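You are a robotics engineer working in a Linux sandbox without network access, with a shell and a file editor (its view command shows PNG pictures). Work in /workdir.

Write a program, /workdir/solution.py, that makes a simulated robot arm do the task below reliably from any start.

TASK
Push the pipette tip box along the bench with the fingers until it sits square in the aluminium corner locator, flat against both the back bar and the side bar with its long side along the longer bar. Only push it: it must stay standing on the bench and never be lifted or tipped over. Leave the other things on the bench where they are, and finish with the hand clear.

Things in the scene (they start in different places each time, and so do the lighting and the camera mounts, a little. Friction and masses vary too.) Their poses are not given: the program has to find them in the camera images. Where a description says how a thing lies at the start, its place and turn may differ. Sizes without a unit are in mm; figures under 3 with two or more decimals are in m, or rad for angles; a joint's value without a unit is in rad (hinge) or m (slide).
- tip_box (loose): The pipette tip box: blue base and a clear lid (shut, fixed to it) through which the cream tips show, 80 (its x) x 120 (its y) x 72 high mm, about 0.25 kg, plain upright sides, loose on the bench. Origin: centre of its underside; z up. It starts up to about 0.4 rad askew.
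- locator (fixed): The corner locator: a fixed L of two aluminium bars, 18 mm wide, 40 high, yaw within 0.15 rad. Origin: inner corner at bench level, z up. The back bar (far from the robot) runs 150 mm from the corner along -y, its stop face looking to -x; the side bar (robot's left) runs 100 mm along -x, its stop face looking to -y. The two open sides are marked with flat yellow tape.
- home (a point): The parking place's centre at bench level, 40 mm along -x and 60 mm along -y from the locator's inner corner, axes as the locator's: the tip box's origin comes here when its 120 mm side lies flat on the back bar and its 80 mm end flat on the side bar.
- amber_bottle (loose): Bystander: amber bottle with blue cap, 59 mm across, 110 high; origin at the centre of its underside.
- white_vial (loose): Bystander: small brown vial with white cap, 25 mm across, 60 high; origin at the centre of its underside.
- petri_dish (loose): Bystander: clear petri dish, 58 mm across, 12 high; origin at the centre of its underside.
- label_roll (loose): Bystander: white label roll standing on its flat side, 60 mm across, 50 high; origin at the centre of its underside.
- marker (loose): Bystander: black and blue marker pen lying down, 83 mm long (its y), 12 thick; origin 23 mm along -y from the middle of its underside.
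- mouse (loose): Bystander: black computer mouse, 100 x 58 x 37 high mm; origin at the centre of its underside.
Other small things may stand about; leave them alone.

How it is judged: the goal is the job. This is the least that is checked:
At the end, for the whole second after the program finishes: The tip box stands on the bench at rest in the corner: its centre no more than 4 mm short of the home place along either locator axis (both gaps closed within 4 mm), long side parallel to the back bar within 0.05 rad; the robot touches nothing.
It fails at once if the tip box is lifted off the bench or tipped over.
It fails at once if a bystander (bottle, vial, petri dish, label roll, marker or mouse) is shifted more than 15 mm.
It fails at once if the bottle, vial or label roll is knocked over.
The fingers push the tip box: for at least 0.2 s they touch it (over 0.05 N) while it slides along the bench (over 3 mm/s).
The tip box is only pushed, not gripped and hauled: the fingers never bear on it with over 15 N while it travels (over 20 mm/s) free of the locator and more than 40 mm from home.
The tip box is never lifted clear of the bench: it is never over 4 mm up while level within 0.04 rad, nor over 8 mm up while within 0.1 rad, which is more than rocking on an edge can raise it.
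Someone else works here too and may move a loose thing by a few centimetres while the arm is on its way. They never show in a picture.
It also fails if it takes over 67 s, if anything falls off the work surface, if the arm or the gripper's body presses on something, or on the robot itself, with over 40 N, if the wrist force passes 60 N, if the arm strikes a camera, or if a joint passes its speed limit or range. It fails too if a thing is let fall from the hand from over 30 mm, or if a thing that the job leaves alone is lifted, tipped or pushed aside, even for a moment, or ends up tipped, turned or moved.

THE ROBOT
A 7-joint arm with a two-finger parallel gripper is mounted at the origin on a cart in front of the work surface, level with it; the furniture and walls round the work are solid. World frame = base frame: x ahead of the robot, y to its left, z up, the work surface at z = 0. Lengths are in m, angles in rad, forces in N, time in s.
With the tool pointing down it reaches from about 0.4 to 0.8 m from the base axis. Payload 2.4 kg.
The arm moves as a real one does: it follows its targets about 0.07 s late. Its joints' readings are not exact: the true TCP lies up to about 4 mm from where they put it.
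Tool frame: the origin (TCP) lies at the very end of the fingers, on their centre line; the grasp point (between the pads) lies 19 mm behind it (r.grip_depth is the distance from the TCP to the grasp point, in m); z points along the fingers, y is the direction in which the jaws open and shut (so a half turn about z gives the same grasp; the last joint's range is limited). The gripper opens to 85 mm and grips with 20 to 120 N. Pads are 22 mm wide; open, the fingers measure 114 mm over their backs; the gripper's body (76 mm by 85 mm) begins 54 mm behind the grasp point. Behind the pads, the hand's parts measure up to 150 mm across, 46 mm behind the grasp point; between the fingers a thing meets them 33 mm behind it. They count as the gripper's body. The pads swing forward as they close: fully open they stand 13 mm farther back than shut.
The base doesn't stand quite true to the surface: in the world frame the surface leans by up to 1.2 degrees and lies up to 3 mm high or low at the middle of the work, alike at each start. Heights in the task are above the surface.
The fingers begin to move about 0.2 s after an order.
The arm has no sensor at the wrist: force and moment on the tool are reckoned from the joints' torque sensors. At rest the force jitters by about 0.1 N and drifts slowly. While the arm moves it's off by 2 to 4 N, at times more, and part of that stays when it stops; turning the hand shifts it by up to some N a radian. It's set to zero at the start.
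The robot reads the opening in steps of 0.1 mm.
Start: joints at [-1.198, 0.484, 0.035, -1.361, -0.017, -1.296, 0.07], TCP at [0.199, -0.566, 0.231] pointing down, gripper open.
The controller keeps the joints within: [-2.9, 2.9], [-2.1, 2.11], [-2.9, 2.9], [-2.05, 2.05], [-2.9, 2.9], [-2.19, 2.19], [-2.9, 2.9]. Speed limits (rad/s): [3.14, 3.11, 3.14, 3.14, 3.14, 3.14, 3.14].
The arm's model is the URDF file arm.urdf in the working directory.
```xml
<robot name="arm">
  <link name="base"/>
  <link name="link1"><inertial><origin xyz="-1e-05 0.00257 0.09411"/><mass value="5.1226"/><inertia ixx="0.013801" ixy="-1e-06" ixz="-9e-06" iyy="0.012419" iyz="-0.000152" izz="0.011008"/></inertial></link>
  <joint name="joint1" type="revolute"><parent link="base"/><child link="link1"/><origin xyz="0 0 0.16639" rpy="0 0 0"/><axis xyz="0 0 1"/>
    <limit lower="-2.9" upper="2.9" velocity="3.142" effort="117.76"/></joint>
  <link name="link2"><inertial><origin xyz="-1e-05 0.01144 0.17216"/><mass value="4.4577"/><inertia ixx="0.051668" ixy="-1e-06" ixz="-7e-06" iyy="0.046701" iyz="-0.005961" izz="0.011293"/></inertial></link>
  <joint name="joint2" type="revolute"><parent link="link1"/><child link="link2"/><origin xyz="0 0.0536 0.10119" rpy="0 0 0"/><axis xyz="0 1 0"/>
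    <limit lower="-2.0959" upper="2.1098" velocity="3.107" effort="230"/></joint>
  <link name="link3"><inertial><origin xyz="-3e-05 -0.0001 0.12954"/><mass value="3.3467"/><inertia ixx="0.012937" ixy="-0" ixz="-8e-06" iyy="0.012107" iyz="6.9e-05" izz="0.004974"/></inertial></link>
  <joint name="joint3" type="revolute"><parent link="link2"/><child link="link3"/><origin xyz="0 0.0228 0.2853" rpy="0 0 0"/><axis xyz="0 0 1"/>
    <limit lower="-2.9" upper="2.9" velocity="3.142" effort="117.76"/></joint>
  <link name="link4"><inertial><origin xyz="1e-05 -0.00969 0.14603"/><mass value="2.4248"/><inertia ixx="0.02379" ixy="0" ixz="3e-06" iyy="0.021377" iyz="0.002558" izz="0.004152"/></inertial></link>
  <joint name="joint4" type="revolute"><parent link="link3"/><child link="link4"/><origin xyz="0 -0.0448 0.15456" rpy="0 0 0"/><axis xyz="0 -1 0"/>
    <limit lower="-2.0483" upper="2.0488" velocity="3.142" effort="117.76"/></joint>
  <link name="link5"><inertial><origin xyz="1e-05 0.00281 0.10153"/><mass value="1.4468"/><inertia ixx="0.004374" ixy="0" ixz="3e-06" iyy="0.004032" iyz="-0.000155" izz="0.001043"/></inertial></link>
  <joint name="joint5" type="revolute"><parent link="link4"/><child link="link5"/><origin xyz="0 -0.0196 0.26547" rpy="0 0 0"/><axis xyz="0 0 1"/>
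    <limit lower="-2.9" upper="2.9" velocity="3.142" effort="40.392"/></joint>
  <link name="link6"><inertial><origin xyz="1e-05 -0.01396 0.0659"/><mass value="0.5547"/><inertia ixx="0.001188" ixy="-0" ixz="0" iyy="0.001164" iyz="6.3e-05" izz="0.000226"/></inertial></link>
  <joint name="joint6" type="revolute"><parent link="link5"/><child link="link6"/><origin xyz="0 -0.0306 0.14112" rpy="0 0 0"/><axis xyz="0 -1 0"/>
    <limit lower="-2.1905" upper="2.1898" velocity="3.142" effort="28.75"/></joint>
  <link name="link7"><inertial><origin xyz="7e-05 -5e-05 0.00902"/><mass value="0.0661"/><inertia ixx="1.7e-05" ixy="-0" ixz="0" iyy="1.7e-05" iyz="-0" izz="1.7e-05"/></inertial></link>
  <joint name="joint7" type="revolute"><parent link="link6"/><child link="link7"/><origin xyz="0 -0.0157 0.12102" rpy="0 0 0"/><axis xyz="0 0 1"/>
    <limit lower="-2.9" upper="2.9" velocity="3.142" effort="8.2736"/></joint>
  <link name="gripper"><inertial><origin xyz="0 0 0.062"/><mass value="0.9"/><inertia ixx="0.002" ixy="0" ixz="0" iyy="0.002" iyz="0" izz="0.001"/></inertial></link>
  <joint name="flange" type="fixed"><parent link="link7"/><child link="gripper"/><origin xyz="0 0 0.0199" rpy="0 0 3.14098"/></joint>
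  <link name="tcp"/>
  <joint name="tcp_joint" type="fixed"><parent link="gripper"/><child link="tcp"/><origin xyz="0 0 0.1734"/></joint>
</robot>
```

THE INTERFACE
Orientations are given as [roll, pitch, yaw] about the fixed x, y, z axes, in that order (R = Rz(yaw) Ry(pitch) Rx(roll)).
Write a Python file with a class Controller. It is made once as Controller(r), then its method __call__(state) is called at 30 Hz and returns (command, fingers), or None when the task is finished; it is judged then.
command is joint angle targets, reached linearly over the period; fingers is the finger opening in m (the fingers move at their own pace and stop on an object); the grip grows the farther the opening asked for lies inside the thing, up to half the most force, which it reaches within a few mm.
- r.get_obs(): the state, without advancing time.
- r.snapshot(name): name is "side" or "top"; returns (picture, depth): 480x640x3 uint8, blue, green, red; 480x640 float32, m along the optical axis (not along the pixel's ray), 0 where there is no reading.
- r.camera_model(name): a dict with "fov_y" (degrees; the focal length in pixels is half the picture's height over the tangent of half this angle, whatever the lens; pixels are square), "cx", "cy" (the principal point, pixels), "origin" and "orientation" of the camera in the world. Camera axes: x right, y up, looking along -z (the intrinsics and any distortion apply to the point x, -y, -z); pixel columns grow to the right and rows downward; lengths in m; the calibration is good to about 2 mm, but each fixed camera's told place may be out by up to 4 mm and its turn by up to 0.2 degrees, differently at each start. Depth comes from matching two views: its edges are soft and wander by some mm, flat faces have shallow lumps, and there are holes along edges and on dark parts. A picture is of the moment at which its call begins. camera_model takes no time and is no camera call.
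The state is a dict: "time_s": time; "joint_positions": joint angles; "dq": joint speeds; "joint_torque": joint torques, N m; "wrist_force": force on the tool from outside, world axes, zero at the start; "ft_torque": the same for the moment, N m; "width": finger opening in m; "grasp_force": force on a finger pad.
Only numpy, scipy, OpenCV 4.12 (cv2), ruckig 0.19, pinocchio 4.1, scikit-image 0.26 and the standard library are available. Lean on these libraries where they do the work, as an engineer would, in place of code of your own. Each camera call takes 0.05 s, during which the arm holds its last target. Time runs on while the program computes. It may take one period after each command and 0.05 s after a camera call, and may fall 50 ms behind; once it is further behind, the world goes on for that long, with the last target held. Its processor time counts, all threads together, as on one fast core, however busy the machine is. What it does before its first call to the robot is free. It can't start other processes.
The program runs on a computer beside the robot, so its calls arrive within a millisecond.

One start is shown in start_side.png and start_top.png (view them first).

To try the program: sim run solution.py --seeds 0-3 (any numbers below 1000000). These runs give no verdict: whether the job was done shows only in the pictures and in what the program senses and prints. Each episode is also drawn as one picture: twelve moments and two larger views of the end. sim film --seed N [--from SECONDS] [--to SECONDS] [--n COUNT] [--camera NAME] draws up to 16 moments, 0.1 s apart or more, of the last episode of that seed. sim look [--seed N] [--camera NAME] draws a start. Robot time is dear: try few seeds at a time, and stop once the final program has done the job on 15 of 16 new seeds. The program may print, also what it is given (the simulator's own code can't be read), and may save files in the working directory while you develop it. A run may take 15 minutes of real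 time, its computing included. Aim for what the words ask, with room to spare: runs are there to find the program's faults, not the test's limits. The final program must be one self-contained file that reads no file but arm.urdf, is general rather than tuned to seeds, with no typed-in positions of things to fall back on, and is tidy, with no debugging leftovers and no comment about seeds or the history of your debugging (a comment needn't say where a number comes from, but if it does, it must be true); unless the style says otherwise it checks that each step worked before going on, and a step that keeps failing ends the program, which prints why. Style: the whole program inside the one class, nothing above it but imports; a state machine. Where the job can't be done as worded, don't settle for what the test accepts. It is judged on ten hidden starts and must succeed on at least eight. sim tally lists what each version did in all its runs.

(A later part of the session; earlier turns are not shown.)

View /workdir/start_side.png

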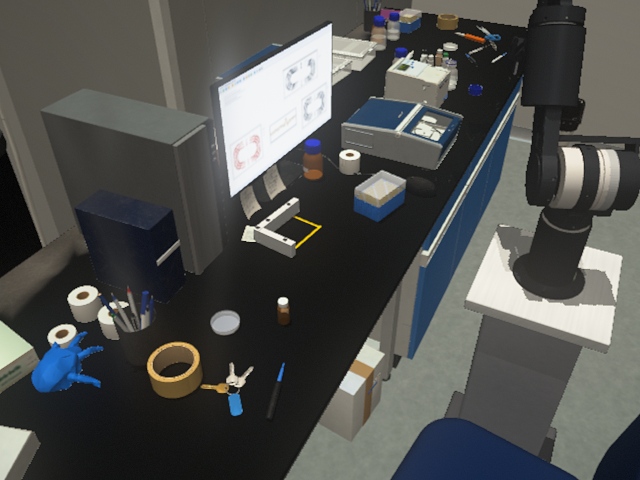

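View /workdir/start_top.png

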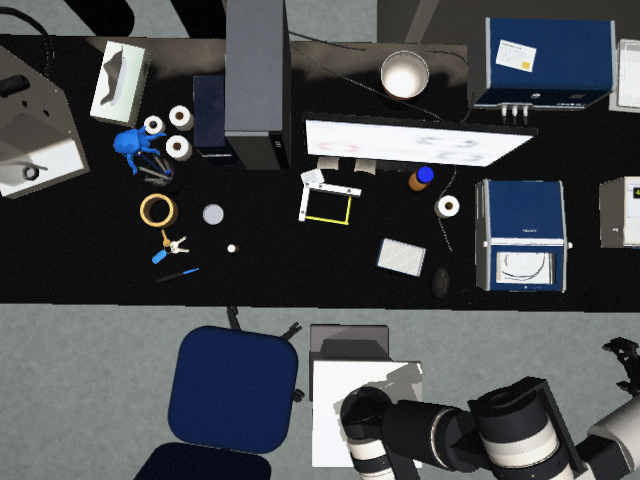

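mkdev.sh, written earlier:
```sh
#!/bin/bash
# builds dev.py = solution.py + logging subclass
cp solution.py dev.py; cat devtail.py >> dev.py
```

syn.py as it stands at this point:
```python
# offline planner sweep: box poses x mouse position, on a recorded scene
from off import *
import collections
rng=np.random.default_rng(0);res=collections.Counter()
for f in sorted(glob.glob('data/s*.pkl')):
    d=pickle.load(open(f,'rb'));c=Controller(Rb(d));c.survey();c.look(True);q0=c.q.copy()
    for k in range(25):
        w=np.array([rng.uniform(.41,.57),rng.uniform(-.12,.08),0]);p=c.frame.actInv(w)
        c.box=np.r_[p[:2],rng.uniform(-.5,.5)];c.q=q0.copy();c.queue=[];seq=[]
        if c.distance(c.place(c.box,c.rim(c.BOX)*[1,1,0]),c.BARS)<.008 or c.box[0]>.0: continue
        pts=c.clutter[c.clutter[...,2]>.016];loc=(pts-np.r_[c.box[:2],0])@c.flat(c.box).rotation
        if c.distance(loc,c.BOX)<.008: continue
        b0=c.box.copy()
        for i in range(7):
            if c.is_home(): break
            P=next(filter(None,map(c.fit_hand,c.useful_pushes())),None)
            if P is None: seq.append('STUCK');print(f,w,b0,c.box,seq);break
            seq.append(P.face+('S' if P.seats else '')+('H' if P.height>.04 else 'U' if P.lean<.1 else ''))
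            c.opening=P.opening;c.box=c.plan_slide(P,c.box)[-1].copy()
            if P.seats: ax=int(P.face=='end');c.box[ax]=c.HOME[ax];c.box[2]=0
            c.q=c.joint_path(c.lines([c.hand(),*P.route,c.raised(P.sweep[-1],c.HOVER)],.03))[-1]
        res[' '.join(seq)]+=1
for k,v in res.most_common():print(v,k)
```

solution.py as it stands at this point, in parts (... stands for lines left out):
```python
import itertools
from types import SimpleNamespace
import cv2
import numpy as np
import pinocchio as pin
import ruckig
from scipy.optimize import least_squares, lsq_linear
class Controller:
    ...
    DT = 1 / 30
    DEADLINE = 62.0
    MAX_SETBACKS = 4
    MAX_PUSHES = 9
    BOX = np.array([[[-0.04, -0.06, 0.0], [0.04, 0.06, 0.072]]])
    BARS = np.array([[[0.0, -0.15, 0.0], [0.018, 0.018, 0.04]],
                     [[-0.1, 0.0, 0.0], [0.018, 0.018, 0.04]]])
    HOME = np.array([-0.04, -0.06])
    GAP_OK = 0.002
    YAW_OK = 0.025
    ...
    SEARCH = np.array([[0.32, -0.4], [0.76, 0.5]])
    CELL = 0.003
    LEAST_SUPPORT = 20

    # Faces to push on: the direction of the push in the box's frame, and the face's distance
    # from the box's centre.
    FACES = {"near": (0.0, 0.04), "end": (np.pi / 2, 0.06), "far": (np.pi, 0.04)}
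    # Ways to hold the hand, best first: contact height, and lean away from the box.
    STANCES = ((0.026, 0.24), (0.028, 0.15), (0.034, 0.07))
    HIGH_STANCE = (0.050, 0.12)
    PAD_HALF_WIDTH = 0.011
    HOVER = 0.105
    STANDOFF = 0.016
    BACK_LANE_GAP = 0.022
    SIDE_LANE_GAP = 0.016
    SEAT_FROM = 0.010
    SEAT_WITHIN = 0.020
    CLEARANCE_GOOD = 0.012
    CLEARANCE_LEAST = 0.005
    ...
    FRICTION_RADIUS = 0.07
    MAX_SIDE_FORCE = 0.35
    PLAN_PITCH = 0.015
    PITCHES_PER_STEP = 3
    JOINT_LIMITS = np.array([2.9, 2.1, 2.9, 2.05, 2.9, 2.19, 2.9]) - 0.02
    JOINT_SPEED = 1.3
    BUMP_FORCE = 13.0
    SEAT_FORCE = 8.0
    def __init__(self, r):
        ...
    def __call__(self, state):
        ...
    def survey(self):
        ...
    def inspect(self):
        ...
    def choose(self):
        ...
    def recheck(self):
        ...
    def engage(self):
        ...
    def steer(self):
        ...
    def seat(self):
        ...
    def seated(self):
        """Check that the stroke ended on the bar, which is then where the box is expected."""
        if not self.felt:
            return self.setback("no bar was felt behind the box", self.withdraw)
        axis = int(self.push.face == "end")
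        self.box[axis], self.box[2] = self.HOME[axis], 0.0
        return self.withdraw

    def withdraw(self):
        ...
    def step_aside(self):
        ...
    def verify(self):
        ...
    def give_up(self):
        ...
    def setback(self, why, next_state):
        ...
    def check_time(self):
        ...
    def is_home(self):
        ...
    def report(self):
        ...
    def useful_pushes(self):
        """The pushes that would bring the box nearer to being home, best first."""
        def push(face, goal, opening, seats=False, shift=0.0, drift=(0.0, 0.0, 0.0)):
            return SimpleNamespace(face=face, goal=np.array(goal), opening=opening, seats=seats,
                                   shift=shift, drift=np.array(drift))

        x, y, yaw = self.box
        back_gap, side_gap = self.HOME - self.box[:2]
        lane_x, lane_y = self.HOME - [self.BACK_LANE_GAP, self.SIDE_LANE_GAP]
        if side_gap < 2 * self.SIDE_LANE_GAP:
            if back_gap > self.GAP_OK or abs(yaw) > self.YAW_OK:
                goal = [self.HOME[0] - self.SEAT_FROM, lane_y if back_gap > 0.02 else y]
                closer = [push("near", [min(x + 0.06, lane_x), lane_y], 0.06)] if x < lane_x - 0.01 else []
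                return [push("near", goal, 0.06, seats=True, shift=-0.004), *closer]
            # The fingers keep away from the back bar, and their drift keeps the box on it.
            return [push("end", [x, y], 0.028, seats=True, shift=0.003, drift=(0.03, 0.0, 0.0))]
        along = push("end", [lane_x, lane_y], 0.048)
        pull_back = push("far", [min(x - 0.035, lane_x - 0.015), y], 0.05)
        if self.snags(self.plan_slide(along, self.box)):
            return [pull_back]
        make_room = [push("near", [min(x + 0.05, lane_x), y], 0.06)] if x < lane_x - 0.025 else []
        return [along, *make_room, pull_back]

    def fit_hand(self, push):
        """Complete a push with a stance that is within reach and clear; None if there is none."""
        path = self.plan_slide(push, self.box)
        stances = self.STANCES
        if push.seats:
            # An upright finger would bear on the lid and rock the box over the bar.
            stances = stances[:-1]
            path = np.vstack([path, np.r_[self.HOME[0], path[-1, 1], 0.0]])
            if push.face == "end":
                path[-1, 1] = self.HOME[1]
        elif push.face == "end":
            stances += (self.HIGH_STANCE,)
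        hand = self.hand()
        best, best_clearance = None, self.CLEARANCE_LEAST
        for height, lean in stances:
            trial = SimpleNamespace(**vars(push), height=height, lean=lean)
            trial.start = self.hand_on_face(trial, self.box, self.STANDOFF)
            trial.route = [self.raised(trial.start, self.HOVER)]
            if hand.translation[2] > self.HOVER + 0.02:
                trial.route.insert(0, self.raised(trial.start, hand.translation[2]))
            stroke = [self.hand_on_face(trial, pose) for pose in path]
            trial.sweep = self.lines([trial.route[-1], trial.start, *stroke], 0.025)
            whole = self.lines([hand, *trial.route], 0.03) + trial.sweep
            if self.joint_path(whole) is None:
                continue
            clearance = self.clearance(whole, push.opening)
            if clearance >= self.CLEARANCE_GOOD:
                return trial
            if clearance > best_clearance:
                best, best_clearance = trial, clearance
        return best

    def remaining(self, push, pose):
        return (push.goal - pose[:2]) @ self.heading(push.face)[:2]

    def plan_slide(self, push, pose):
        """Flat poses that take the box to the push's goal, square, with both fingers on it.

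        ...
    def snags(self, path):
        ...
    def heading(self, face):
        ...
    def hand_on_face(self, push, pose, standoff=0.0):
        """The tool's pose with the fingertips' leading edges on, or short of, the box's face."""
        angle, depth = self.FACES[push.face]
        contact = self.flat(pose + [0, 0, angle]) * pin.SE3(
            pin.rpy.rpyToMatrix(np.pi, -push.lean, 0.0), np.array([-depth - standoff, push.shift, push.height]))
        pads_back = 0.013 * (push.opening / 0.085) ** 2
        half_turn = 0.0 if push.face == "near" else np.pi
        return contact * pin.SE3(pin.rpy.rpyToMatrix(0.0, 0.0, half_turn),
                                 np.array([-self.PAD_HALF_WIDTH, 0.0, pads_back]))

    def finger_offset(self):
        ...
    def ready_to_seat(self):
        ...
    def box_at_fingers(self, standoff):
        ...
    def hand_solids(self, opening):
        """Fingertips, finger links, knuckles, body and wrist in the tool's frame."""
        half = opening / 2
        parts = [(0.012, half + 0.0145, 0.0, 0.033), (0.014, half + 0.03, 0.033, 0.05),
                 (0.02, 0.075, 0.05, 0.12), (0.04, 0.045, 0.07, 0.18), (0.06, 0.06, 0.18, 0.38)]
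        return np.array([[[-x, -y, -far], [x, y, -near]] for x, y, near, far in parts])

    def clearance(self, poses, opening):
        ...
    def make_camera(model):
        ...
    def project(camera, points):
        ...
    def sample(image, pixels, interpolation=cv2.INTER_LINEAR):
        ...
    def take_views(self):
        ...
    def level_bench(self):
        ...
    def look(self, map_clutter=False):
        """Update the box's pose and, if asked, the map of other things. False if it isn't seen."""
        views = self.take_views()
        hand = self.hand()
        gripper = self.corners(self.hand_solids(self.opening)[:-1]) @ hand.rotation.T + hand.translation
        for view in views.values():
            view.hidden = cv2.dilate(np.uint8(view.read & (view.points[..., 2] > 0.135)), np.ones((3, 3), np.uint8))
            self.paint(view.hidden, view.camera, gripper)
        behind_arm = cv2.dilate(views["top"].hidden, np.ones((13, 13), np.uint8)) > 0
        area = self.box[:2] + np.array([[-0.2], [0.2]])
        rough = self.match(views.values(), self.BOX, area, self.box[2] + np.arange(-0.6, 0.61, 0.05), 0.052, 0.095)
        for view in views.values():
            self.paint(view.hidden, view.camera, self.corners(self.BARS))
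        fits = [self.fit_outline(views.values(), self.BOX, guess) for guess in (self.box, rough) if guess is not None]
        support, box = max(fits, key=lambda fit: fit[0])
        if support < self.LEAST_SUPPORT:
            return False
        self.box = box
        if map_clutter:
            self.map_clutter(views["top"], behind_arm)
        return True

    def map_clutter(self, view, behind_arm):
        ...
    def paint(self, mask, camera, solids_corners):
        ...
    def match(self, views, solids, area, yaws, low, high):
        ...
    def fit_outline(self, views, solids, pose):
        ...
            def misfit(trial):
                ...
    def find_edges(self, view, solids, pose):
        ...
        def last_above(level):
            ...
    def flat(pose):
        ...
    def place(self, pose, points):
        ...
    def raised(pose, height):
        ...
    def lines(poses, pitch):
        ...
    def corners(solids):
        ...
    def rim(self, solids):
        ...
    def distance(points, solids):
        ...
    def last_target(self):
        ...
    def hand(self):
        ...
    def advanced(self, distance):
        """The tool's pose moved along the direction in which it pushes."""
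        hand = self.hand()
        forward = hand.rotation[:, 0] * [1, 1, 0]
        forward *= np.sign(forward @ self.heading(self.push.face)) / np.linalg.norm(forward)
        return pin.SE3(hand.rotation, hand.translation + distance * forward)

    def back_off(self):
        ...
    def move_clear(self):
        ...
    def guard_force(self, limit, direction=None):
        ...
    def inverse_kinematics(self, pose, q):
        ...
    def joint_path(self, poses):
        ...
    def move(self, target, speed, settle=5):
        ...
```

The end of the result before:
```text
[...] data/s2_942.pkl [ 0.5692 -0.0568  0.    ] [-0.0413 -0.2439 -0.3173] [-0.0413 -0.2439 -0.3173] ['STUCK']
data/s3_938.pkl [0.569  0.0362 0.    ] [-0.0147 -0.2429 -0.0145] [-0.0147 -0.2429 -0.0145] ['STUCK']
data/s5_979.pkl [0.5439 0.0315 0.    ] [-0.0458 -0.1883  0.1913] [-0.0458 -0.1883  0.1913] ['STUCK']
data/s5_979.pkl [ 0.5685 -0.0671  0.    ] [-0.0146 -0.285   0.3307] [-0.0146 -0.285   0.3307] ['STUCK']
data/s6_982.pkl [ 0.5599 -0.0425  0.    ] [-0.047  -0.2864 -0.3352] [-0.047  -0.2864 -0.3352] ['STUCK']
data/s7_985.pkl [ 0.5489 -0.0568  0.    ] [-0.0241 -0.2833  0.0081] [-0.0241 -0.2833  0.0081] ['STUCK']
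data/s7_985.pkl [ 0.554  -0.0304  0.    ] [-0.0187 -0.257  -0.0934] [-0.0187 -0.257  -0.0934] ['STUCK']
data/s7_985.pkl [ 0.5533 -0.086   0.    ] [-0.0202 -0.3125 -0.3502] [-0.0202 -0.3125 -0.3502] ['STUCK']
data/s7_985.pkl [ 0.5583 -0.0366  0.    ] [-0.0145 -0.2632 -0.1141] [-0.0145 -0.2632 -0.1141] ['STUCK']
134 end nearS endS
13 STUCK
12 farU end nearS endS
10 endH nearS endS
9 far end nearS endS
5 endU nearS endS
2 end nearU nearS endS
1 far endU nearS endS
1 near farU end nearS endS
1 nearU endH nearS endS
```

```bash
cd /workdir; python3 - <<'E'
s=open('syn.py').read()
s=s.replace("print(f,w,b0,c.box,seq);break","print(f,w,b0,c.box,seq);why(c);break")
s=s.replace("rng=np","""def why(c):
    cl=c.clearance
    def spy(poses,op):
        v=cl(poses,op);pts=c.clutter[c.clutter[...,2]>.014]+[0,0,.004];S=c.hand_solids(op)
        b=min(((np.linalg.norm(l-np.clip(l,lo,hi),axis=1).min(),i,tuple(pts[np.linalg.norm(l-np.clip(l,lo,hi),axis=1).argmin()])) for p in poses[-9:] for l in[(pts-p.translation)@p.rotation] for i,(lo,hi) in enumerate(S)))
        print('     cl',round(v,3),'part',b[1],c.frame.act(np.array(b[2],float)));return v
    c.clearance=spy
    for p in c.useful_pushes(): print('   ',p.face);c.fit_hand(p)
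    del c.clearance
rng=np""")
open('syn2.py','w').write(s)
E
OMP_NUM_THREADS=1 python3 syn2.py
```

```text
data/s1_940.pkl [ 0.5618 -0.028   0.    ] [-0.0113 -0.2918  0.2577] [-0.0113 -0.2918  0.2577] ['STUCK']
    end
     cl 0.0 part 2 [ 0.6447 -0.1027  0.1004]
     cl 0.0 part 2 [ 0.6381 -0.1009  0.0586]
     cl 0.0 part 2 [ 0.6381 -0.1009  0.0586]
     cl 0.0 part 2 [ 0.6438 -0.1015  0.0904]
    far
     cl 0.0 part 4 [0.7364 0.0387 0.3706]
     cl 0.0 part 4 [ 0.7332 -0.0588  0.3836]
     cl 0.002 part 2 [ 0.6565 -0.0937  0.0719]
data/s1_940.pkl [ 0.5521 -0.0748  0.    ] [-0.0151 -0.3395 -0.3754] [-0.0151 -0.3395 -0.3754] ['STUCK']
    far
     cl 0.0 part 1 [ 0.6371 -0.1092  0.0781]
     cl 0.0 part 2 [ 0.6487 -0.098   0.0954]
     cl 0.0 part 2 [ 0.6371 -0.1092  0.0781]
data/s1_940.pkl [ 0.5635 -0.0461  0.    ] [-0.0074 -0.3095  0.0526] [-0.0074 -0.3095  0.0526] ['STUCK']
    end
     cl 0.002 part 2 [ 0.6447 -0.1027  0.1004]
     cl 0.002 part 2 [ 0.6487 -0.098   0.0954]
     cl 0.003 part 2 [ 0.6414 -0.0984  0.0573]
     cl 0.004 part 2 [ 0.6487 -0.098   0.0954]
    far
     cl 0.0 part 1 [ 0.6488 -0.0938  0.051 ]
     cl 0.0 part 1 [ 0.6454 -0.0964  0.0525]
     cl 0.0 part 1 [ 0.642  -0.1056  0.0989]
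data/s2_942.pkl [ 0.561  -0.0946  0.    ] [-0.0514 -0.2813  0.3648] [-0.0514 -0.2813  0.3648] ['STUCK']
    end
     cl 0.0 part 2 [ 0.6593 -0.1373  0.0589]
     cl 0.0 part 2 [ 0.6593 -0.1373  0.0589]
     cl 0.0 part 2 [ 0.6635 -0.1356  0.068 ]
     cl 0.0 part 2 [ 0.6662 -0.1383  0.0835]
    far
     cl 0.0 part 2 [ 0.679 -0.125  0.065]
     cl 0.0 part 4 [ 0.7258 -0.1085  0.3842]
     cl 0.001 part 4 [ 0.7264 -0.0911  0.3832]
data/s2_942.pkl [ 0.5692 -0.0568  0.    ] [-0.0413 -0.2439 -0.3173] [-0.0413 -0.2439 -0.3173] ['STUCK']
    far
     cl 0.0 part 3 [ 0.6744 -0.1322  0.1005]
     cl 0.0 part 4 [ 0.7315 -0.0222  0.385 ]
     cl 0.0 part 4 [ 0.7266 -0.0419  0.3853]
data/s3_938.pkl [0.569  0.0362 0.    ] [-0.0147 -0.2429 -0.0145] [-0.0147 -0.2429 -0.0145] ['STUCK']
    far
     cl 0.0 part 4 [0.7295 0.0366 0.3705]
     cl 0.0 part 4 [ 0.7306 -0.0078  0.3849]
     cl 0.0 part 4 [ 0.7281 -0.0042  0.3792]
data/s5_979.pkl [0.5439 0.0315 0.    ] [-0.0458 -0.1883  0.1913] [-0.0458 -0.1883  0.1913] ['STUCK']
    end
     cl 0.0 part 2 [ 0.6348 -0.0627  0.0716]
     cl 0.001 part 2 [ 0.6357 -0.0605  0.0669]
     cl 0.002 part 2 [ 0.6382 -0.0572  0.0698]
     cl 0.003 part 2 [ 0.638  -0.0636  0.0858]
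    far
     cl 0.0 part 4 [0.7357 0.1017 0.3692]
     cl 0.0 part 4 [ 0.7305 -0.0087  0.384 ]
     cl 0.0 part 2 [ 0.6545 -0.0407  0.0649]
data/s5_979.pkl [ 0.5685 -0.0671  0.    ] [-0.0146 -0.285   0.3307] [-0.0146 -0.285   0.3307] ['STUCK']
    end
     cl 0.0 part 2 [ 0.6272 -0.0845  0.0618]
     cl 0.0 part 2 [ 0.6276 -0.0822  0.0763]
     cl 0.0 part 2 [ 0.6276 -0.0822  0.0763]
     cl 0.0 part 2 [ 0.6276 -0.0822  0.0763]
    far
     cl 0.0 part 0 [ 0.6347 -0.0553  0.0405]
     cl 0.0 part 0 [ 0.6334 -0.0573  0.0473]
     cl 0.0 part 0 [ 0.6328 -0.0598  0.0506]
data/s6_982.pkl [ 0.5599 -0.0425  0.    ] [-0.047  -0.2864 -0.3352] [-0.047  -0.2864 -0.3352] ['STUCK']
    far
     cl 0.0 part 1 [ 0.6351 -0.1148  0.0963]
     cl 0.0 part 1 [ 0.6325 -0.1124  0.078 ]
     cl 0.0 part 1 [ 0.6293 -0.1093  0.0623]
data/s7_985.pkl [ 0.5489 -0.0568  0.    ] [-0.0241 -0.2833  0.0081] [-0.0241 -0.2833  0.0081] ['STUCK']
    end
     cl 0.004 part 2 [ 0.6359 -0.1083  0.1017]
     cl 0.004 part 2 [ 0.6351 -0.0999  0.0566]
     cl 0.002 part 2 [ 0.6336 -0.1041  0.065 ]
     cl 0.003 part 2 [ 0.6357 -0.1057  0.0863]
    far
     cl 0.0 part 1 [ 0.638  -0.097   0.0569]
     cl 0.0 part 1 [ 0.6351 -0.0999  0.0566]
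     cl 0.0 part 1 [ 0.6336 -0.1041  0.065 ]
data/s7_985.pkl [ 0.554  -0.0304  0.    ] [-0.0187 -0.257  -0.0934] [-0.0187 -0.257  -0.0934] ['STUCK']
    far
     cl 0.0 part 2 [ 0.6411 -0.1051  0.1045]
     cl 0.0 part 2 [ 0.6407 -0.1075  0.1062]
     cl 0.0 part 2 [ 0.6386 -0.1054  0.1023]
data/s7_985.pkl [ 0.5533 -0.086   0.    ] [-0.0202 -0.3125 -0.3502] [-0.0202 -0.3125 -0.3502] ['STUCK']
    far
     cl 0.0 part 0 [ 0.6357 -0.1057  0.0863]
     cl 0.0 part 0 [ 0.6345 -0.1022  0.0599]
     cl 0.0 part 0 [ 0.6325 -0.1008  0.0361]
data/s7_985.pkl [ 0.5583 -0.0366  0.    ] [-0.0145 -0.2632 -0.1141] [-0.0145 -0.2632 -0.1141] ['STUCK']
    far
     cl 0.0 part 1 [ 0.6427 -0.0986  0.08  ]
     cl 0.0 part 1 [ 0.638  -0.097   0.0569]
     cl 0.0 part 1 [ 0.6351 -0.0999  0.0566]
134 end nearS endS
13 STUCK
12 farU end nearS endS
10 endH nearS endS
9 far end nearS endS
5 endU nearS endS
2 end nearU nearS endS
1 far endU nearS endS
1 near farU end nearS endS
1 nearU endH nearS endS
```

```bash
cd /workdir; python3 - <<'E'
s=open('solution.py').read()
def rep(a,b):
    global s
    assert s.count(a)==1,a
    s=s.replace(a,b)
a=s.index("    # Ways to hold the hand");b=s.index("    PAD_HALF_WIDTH")
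s=s[:a]+'''    # Ways to hold the hand, best first: contact height, lean away from the box, lean sideways.
    # Seating takes the low, leaning ones only: an upright finger would bear on the lid and rock
    # the box over the bar. The high one clears low things; only the end face is safe to push there.
    LOW_STANCES = ((0.026, 0.24, 0.0), (0.028, 0.15, 0.0))
    HIGH_STANCES = ((0.050, 0.12, 0.0),)
    CRAMPED_STANCES = ((0.034, 0.07, 0.0), (0.034, 0.2, 0.22), (0.034, 0.2, -0.22),
                       (0.038, 0.07, 0.22), (0.038, 0.07, -0.22))
'''+s[b:]
a=s.index("        stances = self.STANCES\n");b=s.index("        hand = self.hand()\n        best")
s=s[:a]+'''        stances = self.LOW_STANCES
        if push.seats:
            path = np.vstack([path, self.seated_pose(push, path[-1])])
        else:
            stances += (self.HIGH_STANCES if push.face == "end" else ()) + self.CRAMPED_STANCES
'''+s[b:]
rep('''        axis = int(self.push.face == "end")
        self.box[axis], self.box[2] = self.HOME[axis], 0.0
''','''        self.box = self.seated_pose(self.push, self.box)
''')
rep('''    def remaining(self''','''    def seated_pose(self, push, pose):
        return np.array([self.HOME[0], self.HOME[1] if push.face == "end" else pose[1], 0.0])

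    def remaining(self''')
rep("for height, lean in stances:","for height, lean, sway in stances:")
rep("height=height, lean=lean)","height=height, lean=lean, sway=sway)")
rep('''        contact = self.flat(pose + [0, 0, angle]) * pin.SE3(
            pin.rpy.rpyToMatrix(np.pi, -push.lean, 0.0), np.array([-depth - standoff, push.shift, push.height]))
''','''        rotation = pin.rpy.rpyToMatrix(-push.sway, 0.0, 0.0) @ pin.rpy.rpyToMatrix(np.pi, -push.lean, 0.0)
        contact = self.flat(pose + [0, 0, angle]) * pin.SE3(
            rotation, np.array([-depth - standoff, push.shift, push.height]))
''')
rep("(0.06, 0.06, 0.18, 0.38)","(0.05, 0.05, 0.18, 0.37)")
rep('''        if self.snags(self.plan_slide(along, self.box)):
            return [pull_back]
''','''        if self.snags(self.plan_slide(along, self.box)):
            short_of_bar = self.BARS[0, 0, 1] - self.BOX[0, 1, 1] - 0.025
            veer = [push("end", [lane_x - 0.02, short_of_bar], 0.048)] if y < short_of_bar - 0.015 else []
            return [pull_back, *veer]
''')
# push direction for back-off/engage: normal of the jaw line, independent of lean
rep('''        forward = hand.rotation[:, 0] * [1, 1, 0]
''','''        forward = np.cross(hand.rotation[:, 1], [0.0, 0.0, 1.0])
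''')
open('solution.py','w').write(s)
s=open('syn.py').read()
s=s.replace("else ''))","else '')+('W' if P.sway else ''))")
open('syn.py','w').write(s)
E
OMP_NUM_THREADS=1 python3 syn.py; ./mkdev.sh
cat dev.py - > devA.py <<'E'
_B2=Controller
class Controller(_B2):
    def fit_hand(s,p):
        s.LOW_STANCES=_B2.LOW_STANCES if p.seats else (); s.HIGH_STANCES=()
        s.CRAMPED_STANCES=((0.034,.2,.22),) if p.face=='end' else ((0.038,.07,-.22),)
        return super().fit_hand(p)
E
sim run devA.py --seeds 7
```

```text
data/s6_982.pkl [ 0.5599 -0.0425  0.    ] [-0.047  -0.2864 -0.3352] [-0.047  -0.2864 -0.3352] ['STUCK']
data/s7_985.pkl [ 0.5533 -0.086   0.    ] [-0.0202 -0.3125 -0.3502] [-0.0202 -0.3125 -0.3502] ['STUCK']
134 end nearS endS
12 far end nearS endS
11 endH nearS endS
7 endW nearS endS
6 farU end nearS endS
4 endUW nearS endS
3 farUW end nearS endS
2 end nearU nearS endS
2 STUCK
1 far endH nearS endS
1 endUW farU end nearS endS
1 farUW endH nearS endS
1 near farW end nearS endS
1 nearU endH nearS endS
1 endW farUW end nearS endS
1 endUW farUW end nearS endS
seed 7: ran (41.23 s, 0.13 s of it while the program computed)
  peaks (forces smoothed over 0.04 s; joint_speed as a share of its limit): {'wrist_N': 14.33, 'joint_speed': 0.36}
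  printed:
    0.0 inspect  box [ -14.1 -178.8 -291.3] sup [176, 175]
    5.3 recheck  box [ -14.1 -178.  -289.3] sup [104, 104]
       clearance 23.8
    7.0 engage  box [ -14.1 -178.  -288. ] off [16.3 -1. ] far h0.038 lean0.07 sup [83, 83]
    8.0 steer  box [ -15.5 -177.7 -285.3] off [-0.4 -0.9] far h0.038 lean0.07 sup [77, 78]
    9.2 steer  box [ -49.6 -160.4  -15.7] off [-0.1 -0.2] far h0.038 lean0.07 sup [93, 92]
    10.6 inspect  box [ -49.4 -160.6  -16.6] sup [122, 122]
    12.7 recheck  box [ -49.3 -161.3  -12.7] sup [182, 182]
       clearance 23.2
    14.4 engage  box [ -49.4 -160.8  -15.9] off [15.8 -0. ] end h0.034 lean0.2 sup [132, 132]
    15.4 steer  box [ -49.7 -158.6  -14.7] off [-0.   0.2] end h0.034 lean0.2 sup [137, 137]
    16.6 steer  box [ -34.6 -115.5  -26. ] off [0.2 0.9] end h0.034 lean0.2 sup [143, 143]
    17.8 steer  box [-24.6 -72.9  12.9] off [0.3 1.1] end h0.034 lean0.2 sup [130, 130]
    18.9 steer  box [-22.9 -30.2  10.7] off [0.3 0.9] end h0.034 lean0.2 sup [103, 103]
    19.6 steer  box [-23.  -16.    6.4] off [0.3 1.2] end h0.034 lean0.2 sup [81, 81]
    21.1 inspect  box [-22.9 -16.4   9.2] sup [116, 116]
    23.2 recheck  box [-22.8 -17.4   6.5] sup [95, 95]
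       clearance 21.6
    25.3 engage  box [-22.6 -17.3   8. ] off [16.3 -0.8] near h0.026 lean0.24 sup [77, 78]
    28.4 seated felt=True hand [  1.8 -17.1  -0.1] F [ -2.9  -3.3  -3.6  -3.9  -4.3  -4.   -4.   -4.5  -6.2  -7.8  -9.9 -11.7]
    29.8 inspect  box [  0.3 -16.6   5.8] sup [75, 74]
    32.2 recheck  box [  0.3 -15.8   0.6] sup [100, 100]
       clearance 13.8
    34.1 engage  box [  0.3 -15.9   0.4] off [16.7  0.5] end h0.028 lean0.15 sup [76, 76]
    36.8 seated felt=True hand [ 1.9  3.4 -0. ] F [ -3.   -2.8  -2.8  -3.1  -3.2  -3.3  -2.5  -7.2  -8.9  -9.2  -9.9 -10.8]
    38.2 inspect  box [ 0.  -0.7  2.6] sup [88, 89]
    39.7 verify  box [ 0.1 -0.7  3.3] sup [105, 105]
    Done at 39.7 s after 4 pushes: back gap -0.1 mm, side gap 0.7 mm, askew 0.003 rad
    locator [569.  226.8  -1.1]
seed 7 drawn, picture: /workdir/pics/film_23_7.png
1 run
```

```bash
cd /workdir; sed -n 1,375p solution.py; awk 'length>120' solution.py
```

```bash
cd /workdir; sim run solution.py --seeds 100-107
```

```text
import itertools
from types import SimpleNamespace

import cv2
import numpy as np
import pinocchio as pin
import ruckig
from scipy.optimize import least_squares, lsq_linear


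class Controller:
    """Pushes the tip box into the corner locator with two spread fingertips.

    The box is steered towards the side bar by its end face, seated on the back bar by its
    near face and then slid along that bar onto the side bar. Pushes go in short steps with a
    look after each; seating ends on force and is confirmed by the cameras.

    Each state is a method that may queue motion and returns the next state, which runs when
    that motion is over:

        survey -> choose -> recheck -> engage -> steer (repeats) -> seat -> seated -> withdraw
        withdraw -> inspect -> choose -> ... -> verify -> end;  any state -> give_up -> end

    Once the locator is found, poses are in its frame. A flat pose is (x, y, yaw) and a solid
    is the pair of opposite corners of a cuboid.
    """

    DT = 1 / 30
    DEADLINE = 62.0
    MAX_SETBACKS = 4
    MAX_PUSHES = 9

    BOX = np.array([[[-0.04, -0.06, 0.0], [0.04, 0.06, 0.072]]])
    BARS = np.array([[[0.0, -0.15, 0.0], [0.018, 0.018, 0.04]],
                     [[-0.1, 0.0, 0.0], [0.018, 0.018, 0.04]]])
    HOME = np.array([-0.04, -0.06])
    GAP_OK = 0.002
    YAW_OK = 0.025

    # The patch of bench that is searched, in the robot's frame, and the search grid's pitch.
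    SEARCH = np.array([[0.32, -0.4], [0.76, 0.5]])
    CELL = 0.003
    LEAST_SUPPORT = 20

    # Faces to push on: the direction of the push in the box's frame, and the face's distance
    # from the box's centre.
    FACES = {"near": (0.0, 0.04), "end": (np.pi / 2, 0.06), "far": (np.pi, 0.04)}
    # Ways to hold the hand, best first: contact height, lean away from the box, lean sideways.
    # Seating takes the low, leaning ones only: an upright finger would bear on the lid and rock
    # the box over the bar. The high one clears low things; only the end face is safe to push there.
    LOW_STANCES = ((0.026, 0.24, 0.0), (0.028, 0.15, 0.0))
    HIGH_STANCES = ((0.050, 0.12, 0.0),)
    CRAMPED_STANCES = ((0.034, 0.07, 0.0), (0.034, 0.2, 0.22), (0.034, 0.2, -0.22),
                       (0.038, 0.07, 0.22), (0.038, 0.07, -0.22))
    PAD_HALF_WIDTH = 0.011
    HOVER = 0.105
    STANDOFF = 0.016
    BACK_LANE_GAP = 0.022
    SIDE_LANE_GAP = 0.016
    SEAT_FROM = 0.010
    SEAT_WITHIN = 0.020
    CLEARANCE_GOOD = 0.012
    CLEARANCE_LEAST = 0.005

    # Sliding model: lever of the bench's friction about the box's centre, and the most
    # sideways force asked of the fingertips as a share of the forward force.
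    FRICTION_RADIUS = 0.07
    MAX_SIDE_FORCE = 0.35
    PLAN_PITCH = 0.015
    PITCHES_PER_STEP = 3

    JOINT_LIMITS = np.array([2.9, 2.1, 2.9, 2.05, 2.9, 2.19, 2.9]) - 0.02
    JOINT_SPEED = 1.3
    BUMP_FORCE = 13.0
    SEAT_FORCE = 8.0

    def __init__(self, r):
        self.model = pin.buildModelFromUrdf("arm.urdf")
        self.data = self.model.createData()
        self.tcp = self.model.getFrameId("tcp")
        self.r = r
        self.obs = r.get_obs()
        self.q = np.array(self.obs["joint_positions"], float)
        self.opening = 0.05
        self.frame = pin.SE3.Identity()
        self.cameras = {name: self.make_camera(r.camera_model(name)) for name in ("top", "side")}
        self.box = None
        self.clutter = None
        self.push = None
        self.queue = []
        self.guard = None
        self.felt = False
        self.pushes = 0
        self.setbacks = 0
        self.state = self.survey

    def __call__(self, state):
        self.obs = state
        if self.queue and self.guard and self.guard(state["wrist_force"]):
            self.queue, self.felt = [], True
        while not self.queue:
            if self.state is None:
                return None
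            self.guard = None
            try:
                self.state = self.state()
            except RuntimeError as error:
                print(f"Giving up at {state['time_s']:.1f} s: {error}")
                self.queue = []
                self.state = None if self.state == self.give_up else self.give_up
            self.felt = False
        self.q = self.queue.pop(0)
        return self.q, self.opening

    # ---------------------------------------------------------------- states

    def survey(self):
        """Find the bench, the locator, the box and everything else that stands about."""
        self.level_bench()
        views = self.take_views()
        rough = self.match([views["top"]], self.BARS, self.SEARCH, np.arange(-0.24, 0.25, 0.04), 0.018, 0.05)
        if rough is None:
            return self.setback("the locator was not found", self.survey)
        supports, fits = zip(*(self.fit_outline([view], self.BARS, rough) for view in views.values()))
        if min(supports) < 2 * self.LEAST_SUPPORT:
            return self.setback("the locator's outline was not found in both cameras", self.survey)
        box = self.match([views["top"]], self.BOX, self.SEARCH, np.arange(-0.8, 0.81, 0.05), 0.052, 0.095)
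        if box is None:
            return self.setback("the tip box was not found", self.survey)
        # Each camera is placed by its own sight of the locator, so that the two agree.
        for camera, fit in zip(self.cameras.values(), fits):
            camera.pose = self.flat(fit).inverse() * camera.pose
        locator = self.flat(fits[0])
        self.frame = self.frame * locator
        self.box = np.r_[locator.actInv(np.r_[box[:2], 0.0])[:2], box[2] - fits[0][2]]
        return self.inspect

    def inspect(self):
        """Look at the scene with the hand off the box."""
        if not self.look(map_clutter=True):
            return self.setback("the tip box can't be seen", self.step_aside)
        return self.choose

    def choose(self):
        """Pick the next push and go to hover over its start, or move clear if none is needed."""
        if self.is_home():
            self.move_clear()
            return self.verify
        if self.pushes >= self.MAX_PUSHES:
            raise RuntimeError(f"the box is not home after {self.pushes} pushes ({self.report()})")
        self.check_time()
        push = next(filter(None, map(self.fit_hand, self.useful_pushes())), None)
        if push is None:
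            return self.setback("no push is both within reach and clear of other things", self.step_aside)
        self.push, self.opening = push, push.opening
        for pose in self.push.route:
            self.move(pose, 0.3)
        return self.recheck

    def recheck(self):
        """Make sure that nothing was moved on the way here, then lower the fingers."""
        planned = self.box
        if not self.look(map_clutter=True):
            return self.setback("the tip box can't be seen from over it", self.step_aside)
        moved = np.linalg.norm((self.box - planned) * [1, 1, 0.06]) > 0.005
        if moved or self.clearance(self.push.sweep, self.opening) < self.CLEARANCE_LEAST:
            return self.setback("things have moved since the push was planned", self.choose)
        self.pushes += 1
        self.move(self.push.start, 0.06)
        self.guard_force(self.BUMP_FORCE)
        return self.engage

    def engage(self):
        """Bring the fingertips up to the box."""
        if self.felt:
            return self.setback("the fingers met something on the way down", self.withdraw)
        if not self.box_at_fingers(self.STANDOFF):
            return self.setback("the box is not in front of the fingers", self.withdraw)
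        if self.ready_to_seat():
            return self.seat
        self.move(self.advanced(self.STANDOFF + 0.002), 0.04)
        self.guard_force(self.BUMP_FORCE)
        return self.steer

    def steer(self):
        """Push one step along a path planned afresh from where the box is seen to be."""
        push = self.push
        if self.felt:
            return self.setback("the box is blocked", self.withdraw)
        if not self.box_at_fingers(0.0):
            return self.setback("the fingers have lost the box", self.withdraw)
        self.check_time()
        if self.ready_to_seat():
            return self.seat
        if self.remaining(push, self.box) < 0.005:
            return self.withdraw
        path = self.plan_slide(push, self.box)
        if not push.seats and self.snags(path):
            return self.setback("the box is heading into the locator", self.withdraw)
        goal = path[min(self.PITCHES_PER_STEP, len(path) - 1)]
        # The hand goes as far as its spot on the box should go, whatever the camera's offset.
        start, target = (self.hand_on_face(push, pose) for pose in (self.box, goal))
        target.translation = target.translation + np.r_[(self.hand().translation - start.translation)[:2], 0.0]
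        self.move(target, 0.07)
        self.guard_force(self.BUMP_FORCE)
        self.box = goal
        return self.steer

    def seat(self):
        """Creep on, square to the bar, until the bar pushes back."""
        push = self.push
        direction = self.heading(push.face)
        travel = (self.HOME - self.box[:2]) @ direction[:2] + max(self.finger_offset()[0], 0.0) + 0.016
        target = self.hand_on_face(push, np.r_[self.HOME, 0.0])
        target.translation = self.hand().translation + travel * (direction + push.drift)
        self.move(target, 0.014)
        self.guard_force(self.SEAT_FORCE, direction)
        return self.seated

    def seated(self):
        """Check that the stroke ended on the bar, which is then where the box is expected."""
        if not self.felt:
            return self.setback("no bar was felt behind the box", self.withdraw)
        self.box = self.seated_pose(self.push, self.box)
        return self.withdraw

    def withdraw(self):
        """Take the fingers off the box and up."""
        self.back_off()
        return self.inspect

    def step_aside(self):
        """Get out of the cameras' way, unless the arm has yet to move, for another look."""
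        if self.push is not None:
            self.move_clear()
        return self.inspect

    def verify(self):
        """Confirm the result with nothing in the cameras' way."""
        if not self.look(map_clutter=True):
            return self.setback("the tip box can't be seen at the end", self.verify)
        if not self.is_home():
            return self.setback("the box is not home after all", self.choose)
        print(f"Done at {self.obs['time_s']:.1f} s after {self.pushes} pushes: {self.report()}")
        return None

    def give_up(self):
        """End with the fingers off the box."""
        if self.push is not None and self.hand().translation[2] < self.HOVER - 0.005:
            self.back_off()
        return None

    def setback(self, why, next_state):
        """Note a step that did not work; too many of them end the program."""
        self.setbacks += 1
        if self.setbacks > self.MAX_SETBACKS:
            raise RuntimeError(why)
        print(f"Setback at {self.obs['time_s']:.1f} s: {why}")
        return next_state

    def check_time(self):
        if self.obs["time_s"] > self.DEADLINE:
            raise RuntimeError(f"out of time ({self.report()})")

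    def is_home(self):
        return np.all(self.HOME - self.box[:2] < self.GAP_OK) and abs(self.box[2]) < self.YAW_OK

    def report(self):
        back, side = 1000 * (self.HOME - self.box[:2])
        return f"back gap {back:.1f} mm, side gap {side:.1f} mm, askew {self.box[2]:.3f} rad"

    # ---------------------------------------------------------------- push planning

    def useful_pushes(self):
        """The pushes that would bring the box nearer to being home, best first."""
        def push(face, goal, opening, seats=False, shift=0.0, drift=(0.0, 0.0, 0.0)):
            return SimpleNamespace(face=face, goal=np.array(goal), opening=opening, seats=seats,
                                   shift=shift, drift=np.array(drift))

        x, y, yaw = self.box
        back_gap, side_gap = self.HOME - self.box[:2]
        lane_x, lane_y = self.HOME - [self.BACK_LANE_GAP, self.SIDE_LANE_GAP]
        if side_gap < 2 * self.SIDE_LANE_GAP:
            if back_gap > self.GAP_OK or abs(yaw) > self.YAW_OK:
                goal = [self.HOME[0] - self.SEAT_FROM, lane_y if back_gap > 0.02 else y]
                closer = [push("near", [min(x + 0.06, lane_x), lane_y], 0.06)] if x < lane_x - 0.01 else []
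                return [push("near", goal, 0.06, seats=True, shift=-0.004), *closer]
            # The fingers keep away from the back bar, and their drift keeps the box on it.
            return [push("end", [x, y], 0.028, seats=True, shift=0.003, drift=(0.03, 0.0, 0.0))]
        along = push("end", [lane_x, lane_y], 0.048)
        pull_back = push("far", [min(x - 0.035, lane_x - 0.015), y], 0.05)
        if self.snags(self.plan_slide(along, self.box)):
            short_of_bar = self.BARS[0, 0, 1] - self.BOX[0, 1, 1] - 0.025
            veer = [push("end", [lane_x - 0.02, short_of_bar], 0.048)] if y < short_of_bar - 0.015 else []
            return [pull_back, *veer]
        make_room = [push("near", [min(x + 0.05, lane_x), y], 0.06)] if x < lane_x - 0.025 else []
        return [along, *make_room, pull_back]

    def fit_hand(self, push):
        """Complete a push with a stance that is within reach and clear; None if there is none."""
        path = self.plan_slide(push, self.box)
        stances = self.LOW_STANCES
        if push.seats:
            path = np.vstack([path, self.seated_pose(push, path[-1])])
        else:
            stances += (self.HIGH_STANCES if push.face == "end" else ()) + self.CRAMPED_STANCES
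        hand = self.hand()
        best, best_clearance = None, self.CLEARANCE_LEAST
        for height, lean, sway in stances:
            trial = SimpleNamespace(**vars(push), height=height, lean=lean, sway=sway)
            trial.start = self.hand_on_face(trial, self.box, self.STANDOFF)
            trial.route = [self.raised(trial.start, self.HOVER)]
            if hand.translation[2] > self.HOVER + 0.02:
                trial.route.insert(0, self.raised(trial.start, hand.translation[2]))
            stroke = [self.hand_on_face(trial, pose) for pose in path]
            trial.sweep = self.lines([trial.route[-1], trial.start, *stroke], 0.025)
            whole = self.lines([hand, *trial.route], 0.03) + trial.sweep
            if self.joint_path(whole) is None:
                continue
            clearance = self.clearance(whole, push.opening)
            if clearance >= self.CLEARANCE_GOOD:
                return trial
            if clearance > best_clearance:
                best, best_clearance = trial, clearance
        return best

    def seated_pose(self, push, pose):
        return np.array([self.HOME[0], self.HOME[1] if push.face == "end" else pose[1], 0.0])

    def remaining(self, push, pose):
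        return (push.goal - pose[:2]) @ self.heading(push.face)[:2]

    def plan_slide(self, push, pose):
        """Flat poses that take the box to the push's goal, square, with both fingers on it.

        A force (1, side) acting at (-depth, offset) in the frame of the push moves the box
        along (1, side) and turns it by -(depth * side + offset) / FRICTION_RADIUS**2 per
        metre. Both inputs are bounded, so the small-angle problem is bounded least squares.
        """
        angle, depth = self.FACES[push.face]
        length = self.remaining(push, pose)
        if length <= 0:
            return pose[None]
        n = int(np.ceil(length / self.PLAN_PITCH))
        ds = length / n
        reach = push.opening / 2
        running = np.tril(np.ones((n, n)))
        side = np.hstack([np.eye(n) * self.MAX_SIDE_FORCE, np.zeros((n, n))])
        offset = np.hstack([np.zeros((n, n)), np.eye(n) * reach])
        turn = -(depth * side + offset) * ds / self.FRICTION_RADIUS ** 2
        yaw = running @ turn
        stray = running @ (yaw - turn / 2 + side) * ds
        stray_0 = (pose[:2] - push.goal) @ [-np.sin(angle), np.cos(angle)] + pose[2] * ds * np.arange(1, n + 1)
        yaw_0 = np.full(n, pose[2])
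        rows = [(stray + depth * yaw, stray_0 + depth * yaw_0),
                (stray - depth * yaw, stray_0 - depth * yaw_0),
                (4 * stray[-1:], 4 * stray_0[-1:]),
                (yaw[-1:] * 1.5, yaw_0[-1:] * 1.5),
                (0.008 * np.eye(2 * n), np.zeros(2 * n))]
        inputs = lsq_linear(np.vstack([a for a, _ in rows]), -np.concatenate([b for _, b in rows]),
                            bounds=(-1, 1), method="bvls").x
        path = [pose]
        for slip, turned in zip(side @ inputs, turn @ inputs):
            course = angle + path[-1][2] + turned / 2 + np.arctan(slip)
            run = ds / max(np.cos(course - angle), 0.6)
            path.append(path[-1] + [run * np.cos(course), run * np.sin(course), turned])
        return np.array(path)

    def snags(self, path):
        """Whether the box would run into a bar along this path."""
        rim = self.rim(self.BOX) * [1, 1, 0]
        gaps = [self.distance(self.place(pose, rim), self.BARS) for pose in path]
        return min(gaps) < min(0.005, gaps[0] - 0.001)

    def heading(self, face):
```

```text
seed 100: ran (63.93 s, 0.69 s of it while the program computed)
  peaks (forces smoothed over 0.04 s; joint_speed as a share of its limit): {'wrist_N': 13.54, 'joint_speed': 0.37}
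  printed:
    Giving up at 62.5 s: out of time (back gap -0.9 mm, side gap 2.1 mm, askew -0.003 rad)
seed 101: ran (33.67 s, 0.17 s of it while the program computed)
  peaks (forces smoothed over 0.04 s; joint_speed as a share of its limit): {'wrist_N': 11.61, 'joint_speed': 0.34}
  printed:
    Done at 32.3 s after 3 pushes: back gap -0.5 mm, side gap 0.9 mm, askew 0.001 rad
seed 102: ran (36.09 s, 0.16 s of it while the program computed)
  peaks (forces smoothed over 0.04 s; joint_speed as a share of its limit): {'wrist_N': 11.94, 'joint_speed': 0.35}; upsets: ['tip_box was moved 26 mm at 3.9 s']
  printed:
    Setback at 4.8 s: things have moved since the push was planned
    Done at 34.7 s after 3 pushes: back gap -0.2 mm, side gap 0.7 mm, askew -0.003 rad
seed 103: ran (17.45 s, 2.55 s of it while the program computed)
  peaks (forces smoothed over 0.04 s; joint_speed as a share of its limit): {'wrist_N': 1.19, 'joint_speed': 0.38}; upsets: ['tip_box was moved 18 mm at 3.8 s']
  printed:
    Setback at 5.5 s: things have moved since the push was planned
    Setback at 12.1 s: no push is both within reach and clear of other things
    Setback at 13.6 s: no push is both within reach and clear of other things
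    Setback at 14.7 s: no push is both within reach and clear of other things
    Giving up at 15.7 s: no push is both within reach and clear of other things
seed 104: ran (36.36 s, 0.92 s of it while the program computed)
  peaks (forces smoothed over 0.04 s; joint_speed as a share of its limit): {'wrist_N': 12.86, 'joint_speed': 0.38}
  printed:
    Done at 35.0 s after 3 pushes: back gap -0.4 mm, side gap 0.2 mm, askew -0.000 rad
seed 105: ran (32.29 s, 0.06 s of it while the program computed)
  peaks (forces smoothed over 0.04 s; joint_speed as a share of its limit): {'wrist_N': 13.74, 'joint_speed': 0.34}; upsets: ['tip_box was moved 29 mm at 4.3 s']
  printed:
    Setback at 4.9 s: things have moved since the push was planned
    Done at 30.9 s after 3 pushes: back gap -0.5 mm, side gap 0.9 mm, askew -0.009 rad
seed 106: ran (34.23 s, 0.16 s of it while the program computed)
  peaks (forces smoothed over 0.04 s; joint_speed as a share of its limit): {'wrist_N': 14.68, 'joint_speed': 0.37}
  printed:
    Done at 32.8 s after 3 pushes: back gap 0.0 mm, side gap 0.8 mm, askew 0.007 rad
seed 107: ran (36.59 s, 0.69 s of it while the program computed)
  peaks (forces smoothed over 0.04 s; joint_speed as a share of its limit): {'wrist_N': 13.55, 'joint_speed': 0.38}
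  printed:
    Done at 35.2 s after 3 pushes: back gap -0.6 mm, side gap 0.4 mm, askew 0.004 rad
seed 100 drawn, picture: /workdir/pics/film_31_100.png
seed 101 drawn, picture: /workdir/pics/film_31_101.png
seed 102 drawn, picture: /workdir/pics/film_31_102.png
seed 103 drawn, picture: /workdir/pics/film_31_103.png
seed 104 drawn, picture: /workdir/pics/film_31_104.png
seed 105 drawn, picture: /workdir/pics/film_31_105.png
seed 106 drawn, picture: /workdir/pics/film_31_106.png
seed 107 drawn, picture: /workdir/pics/film_31_107.png
8 run
```

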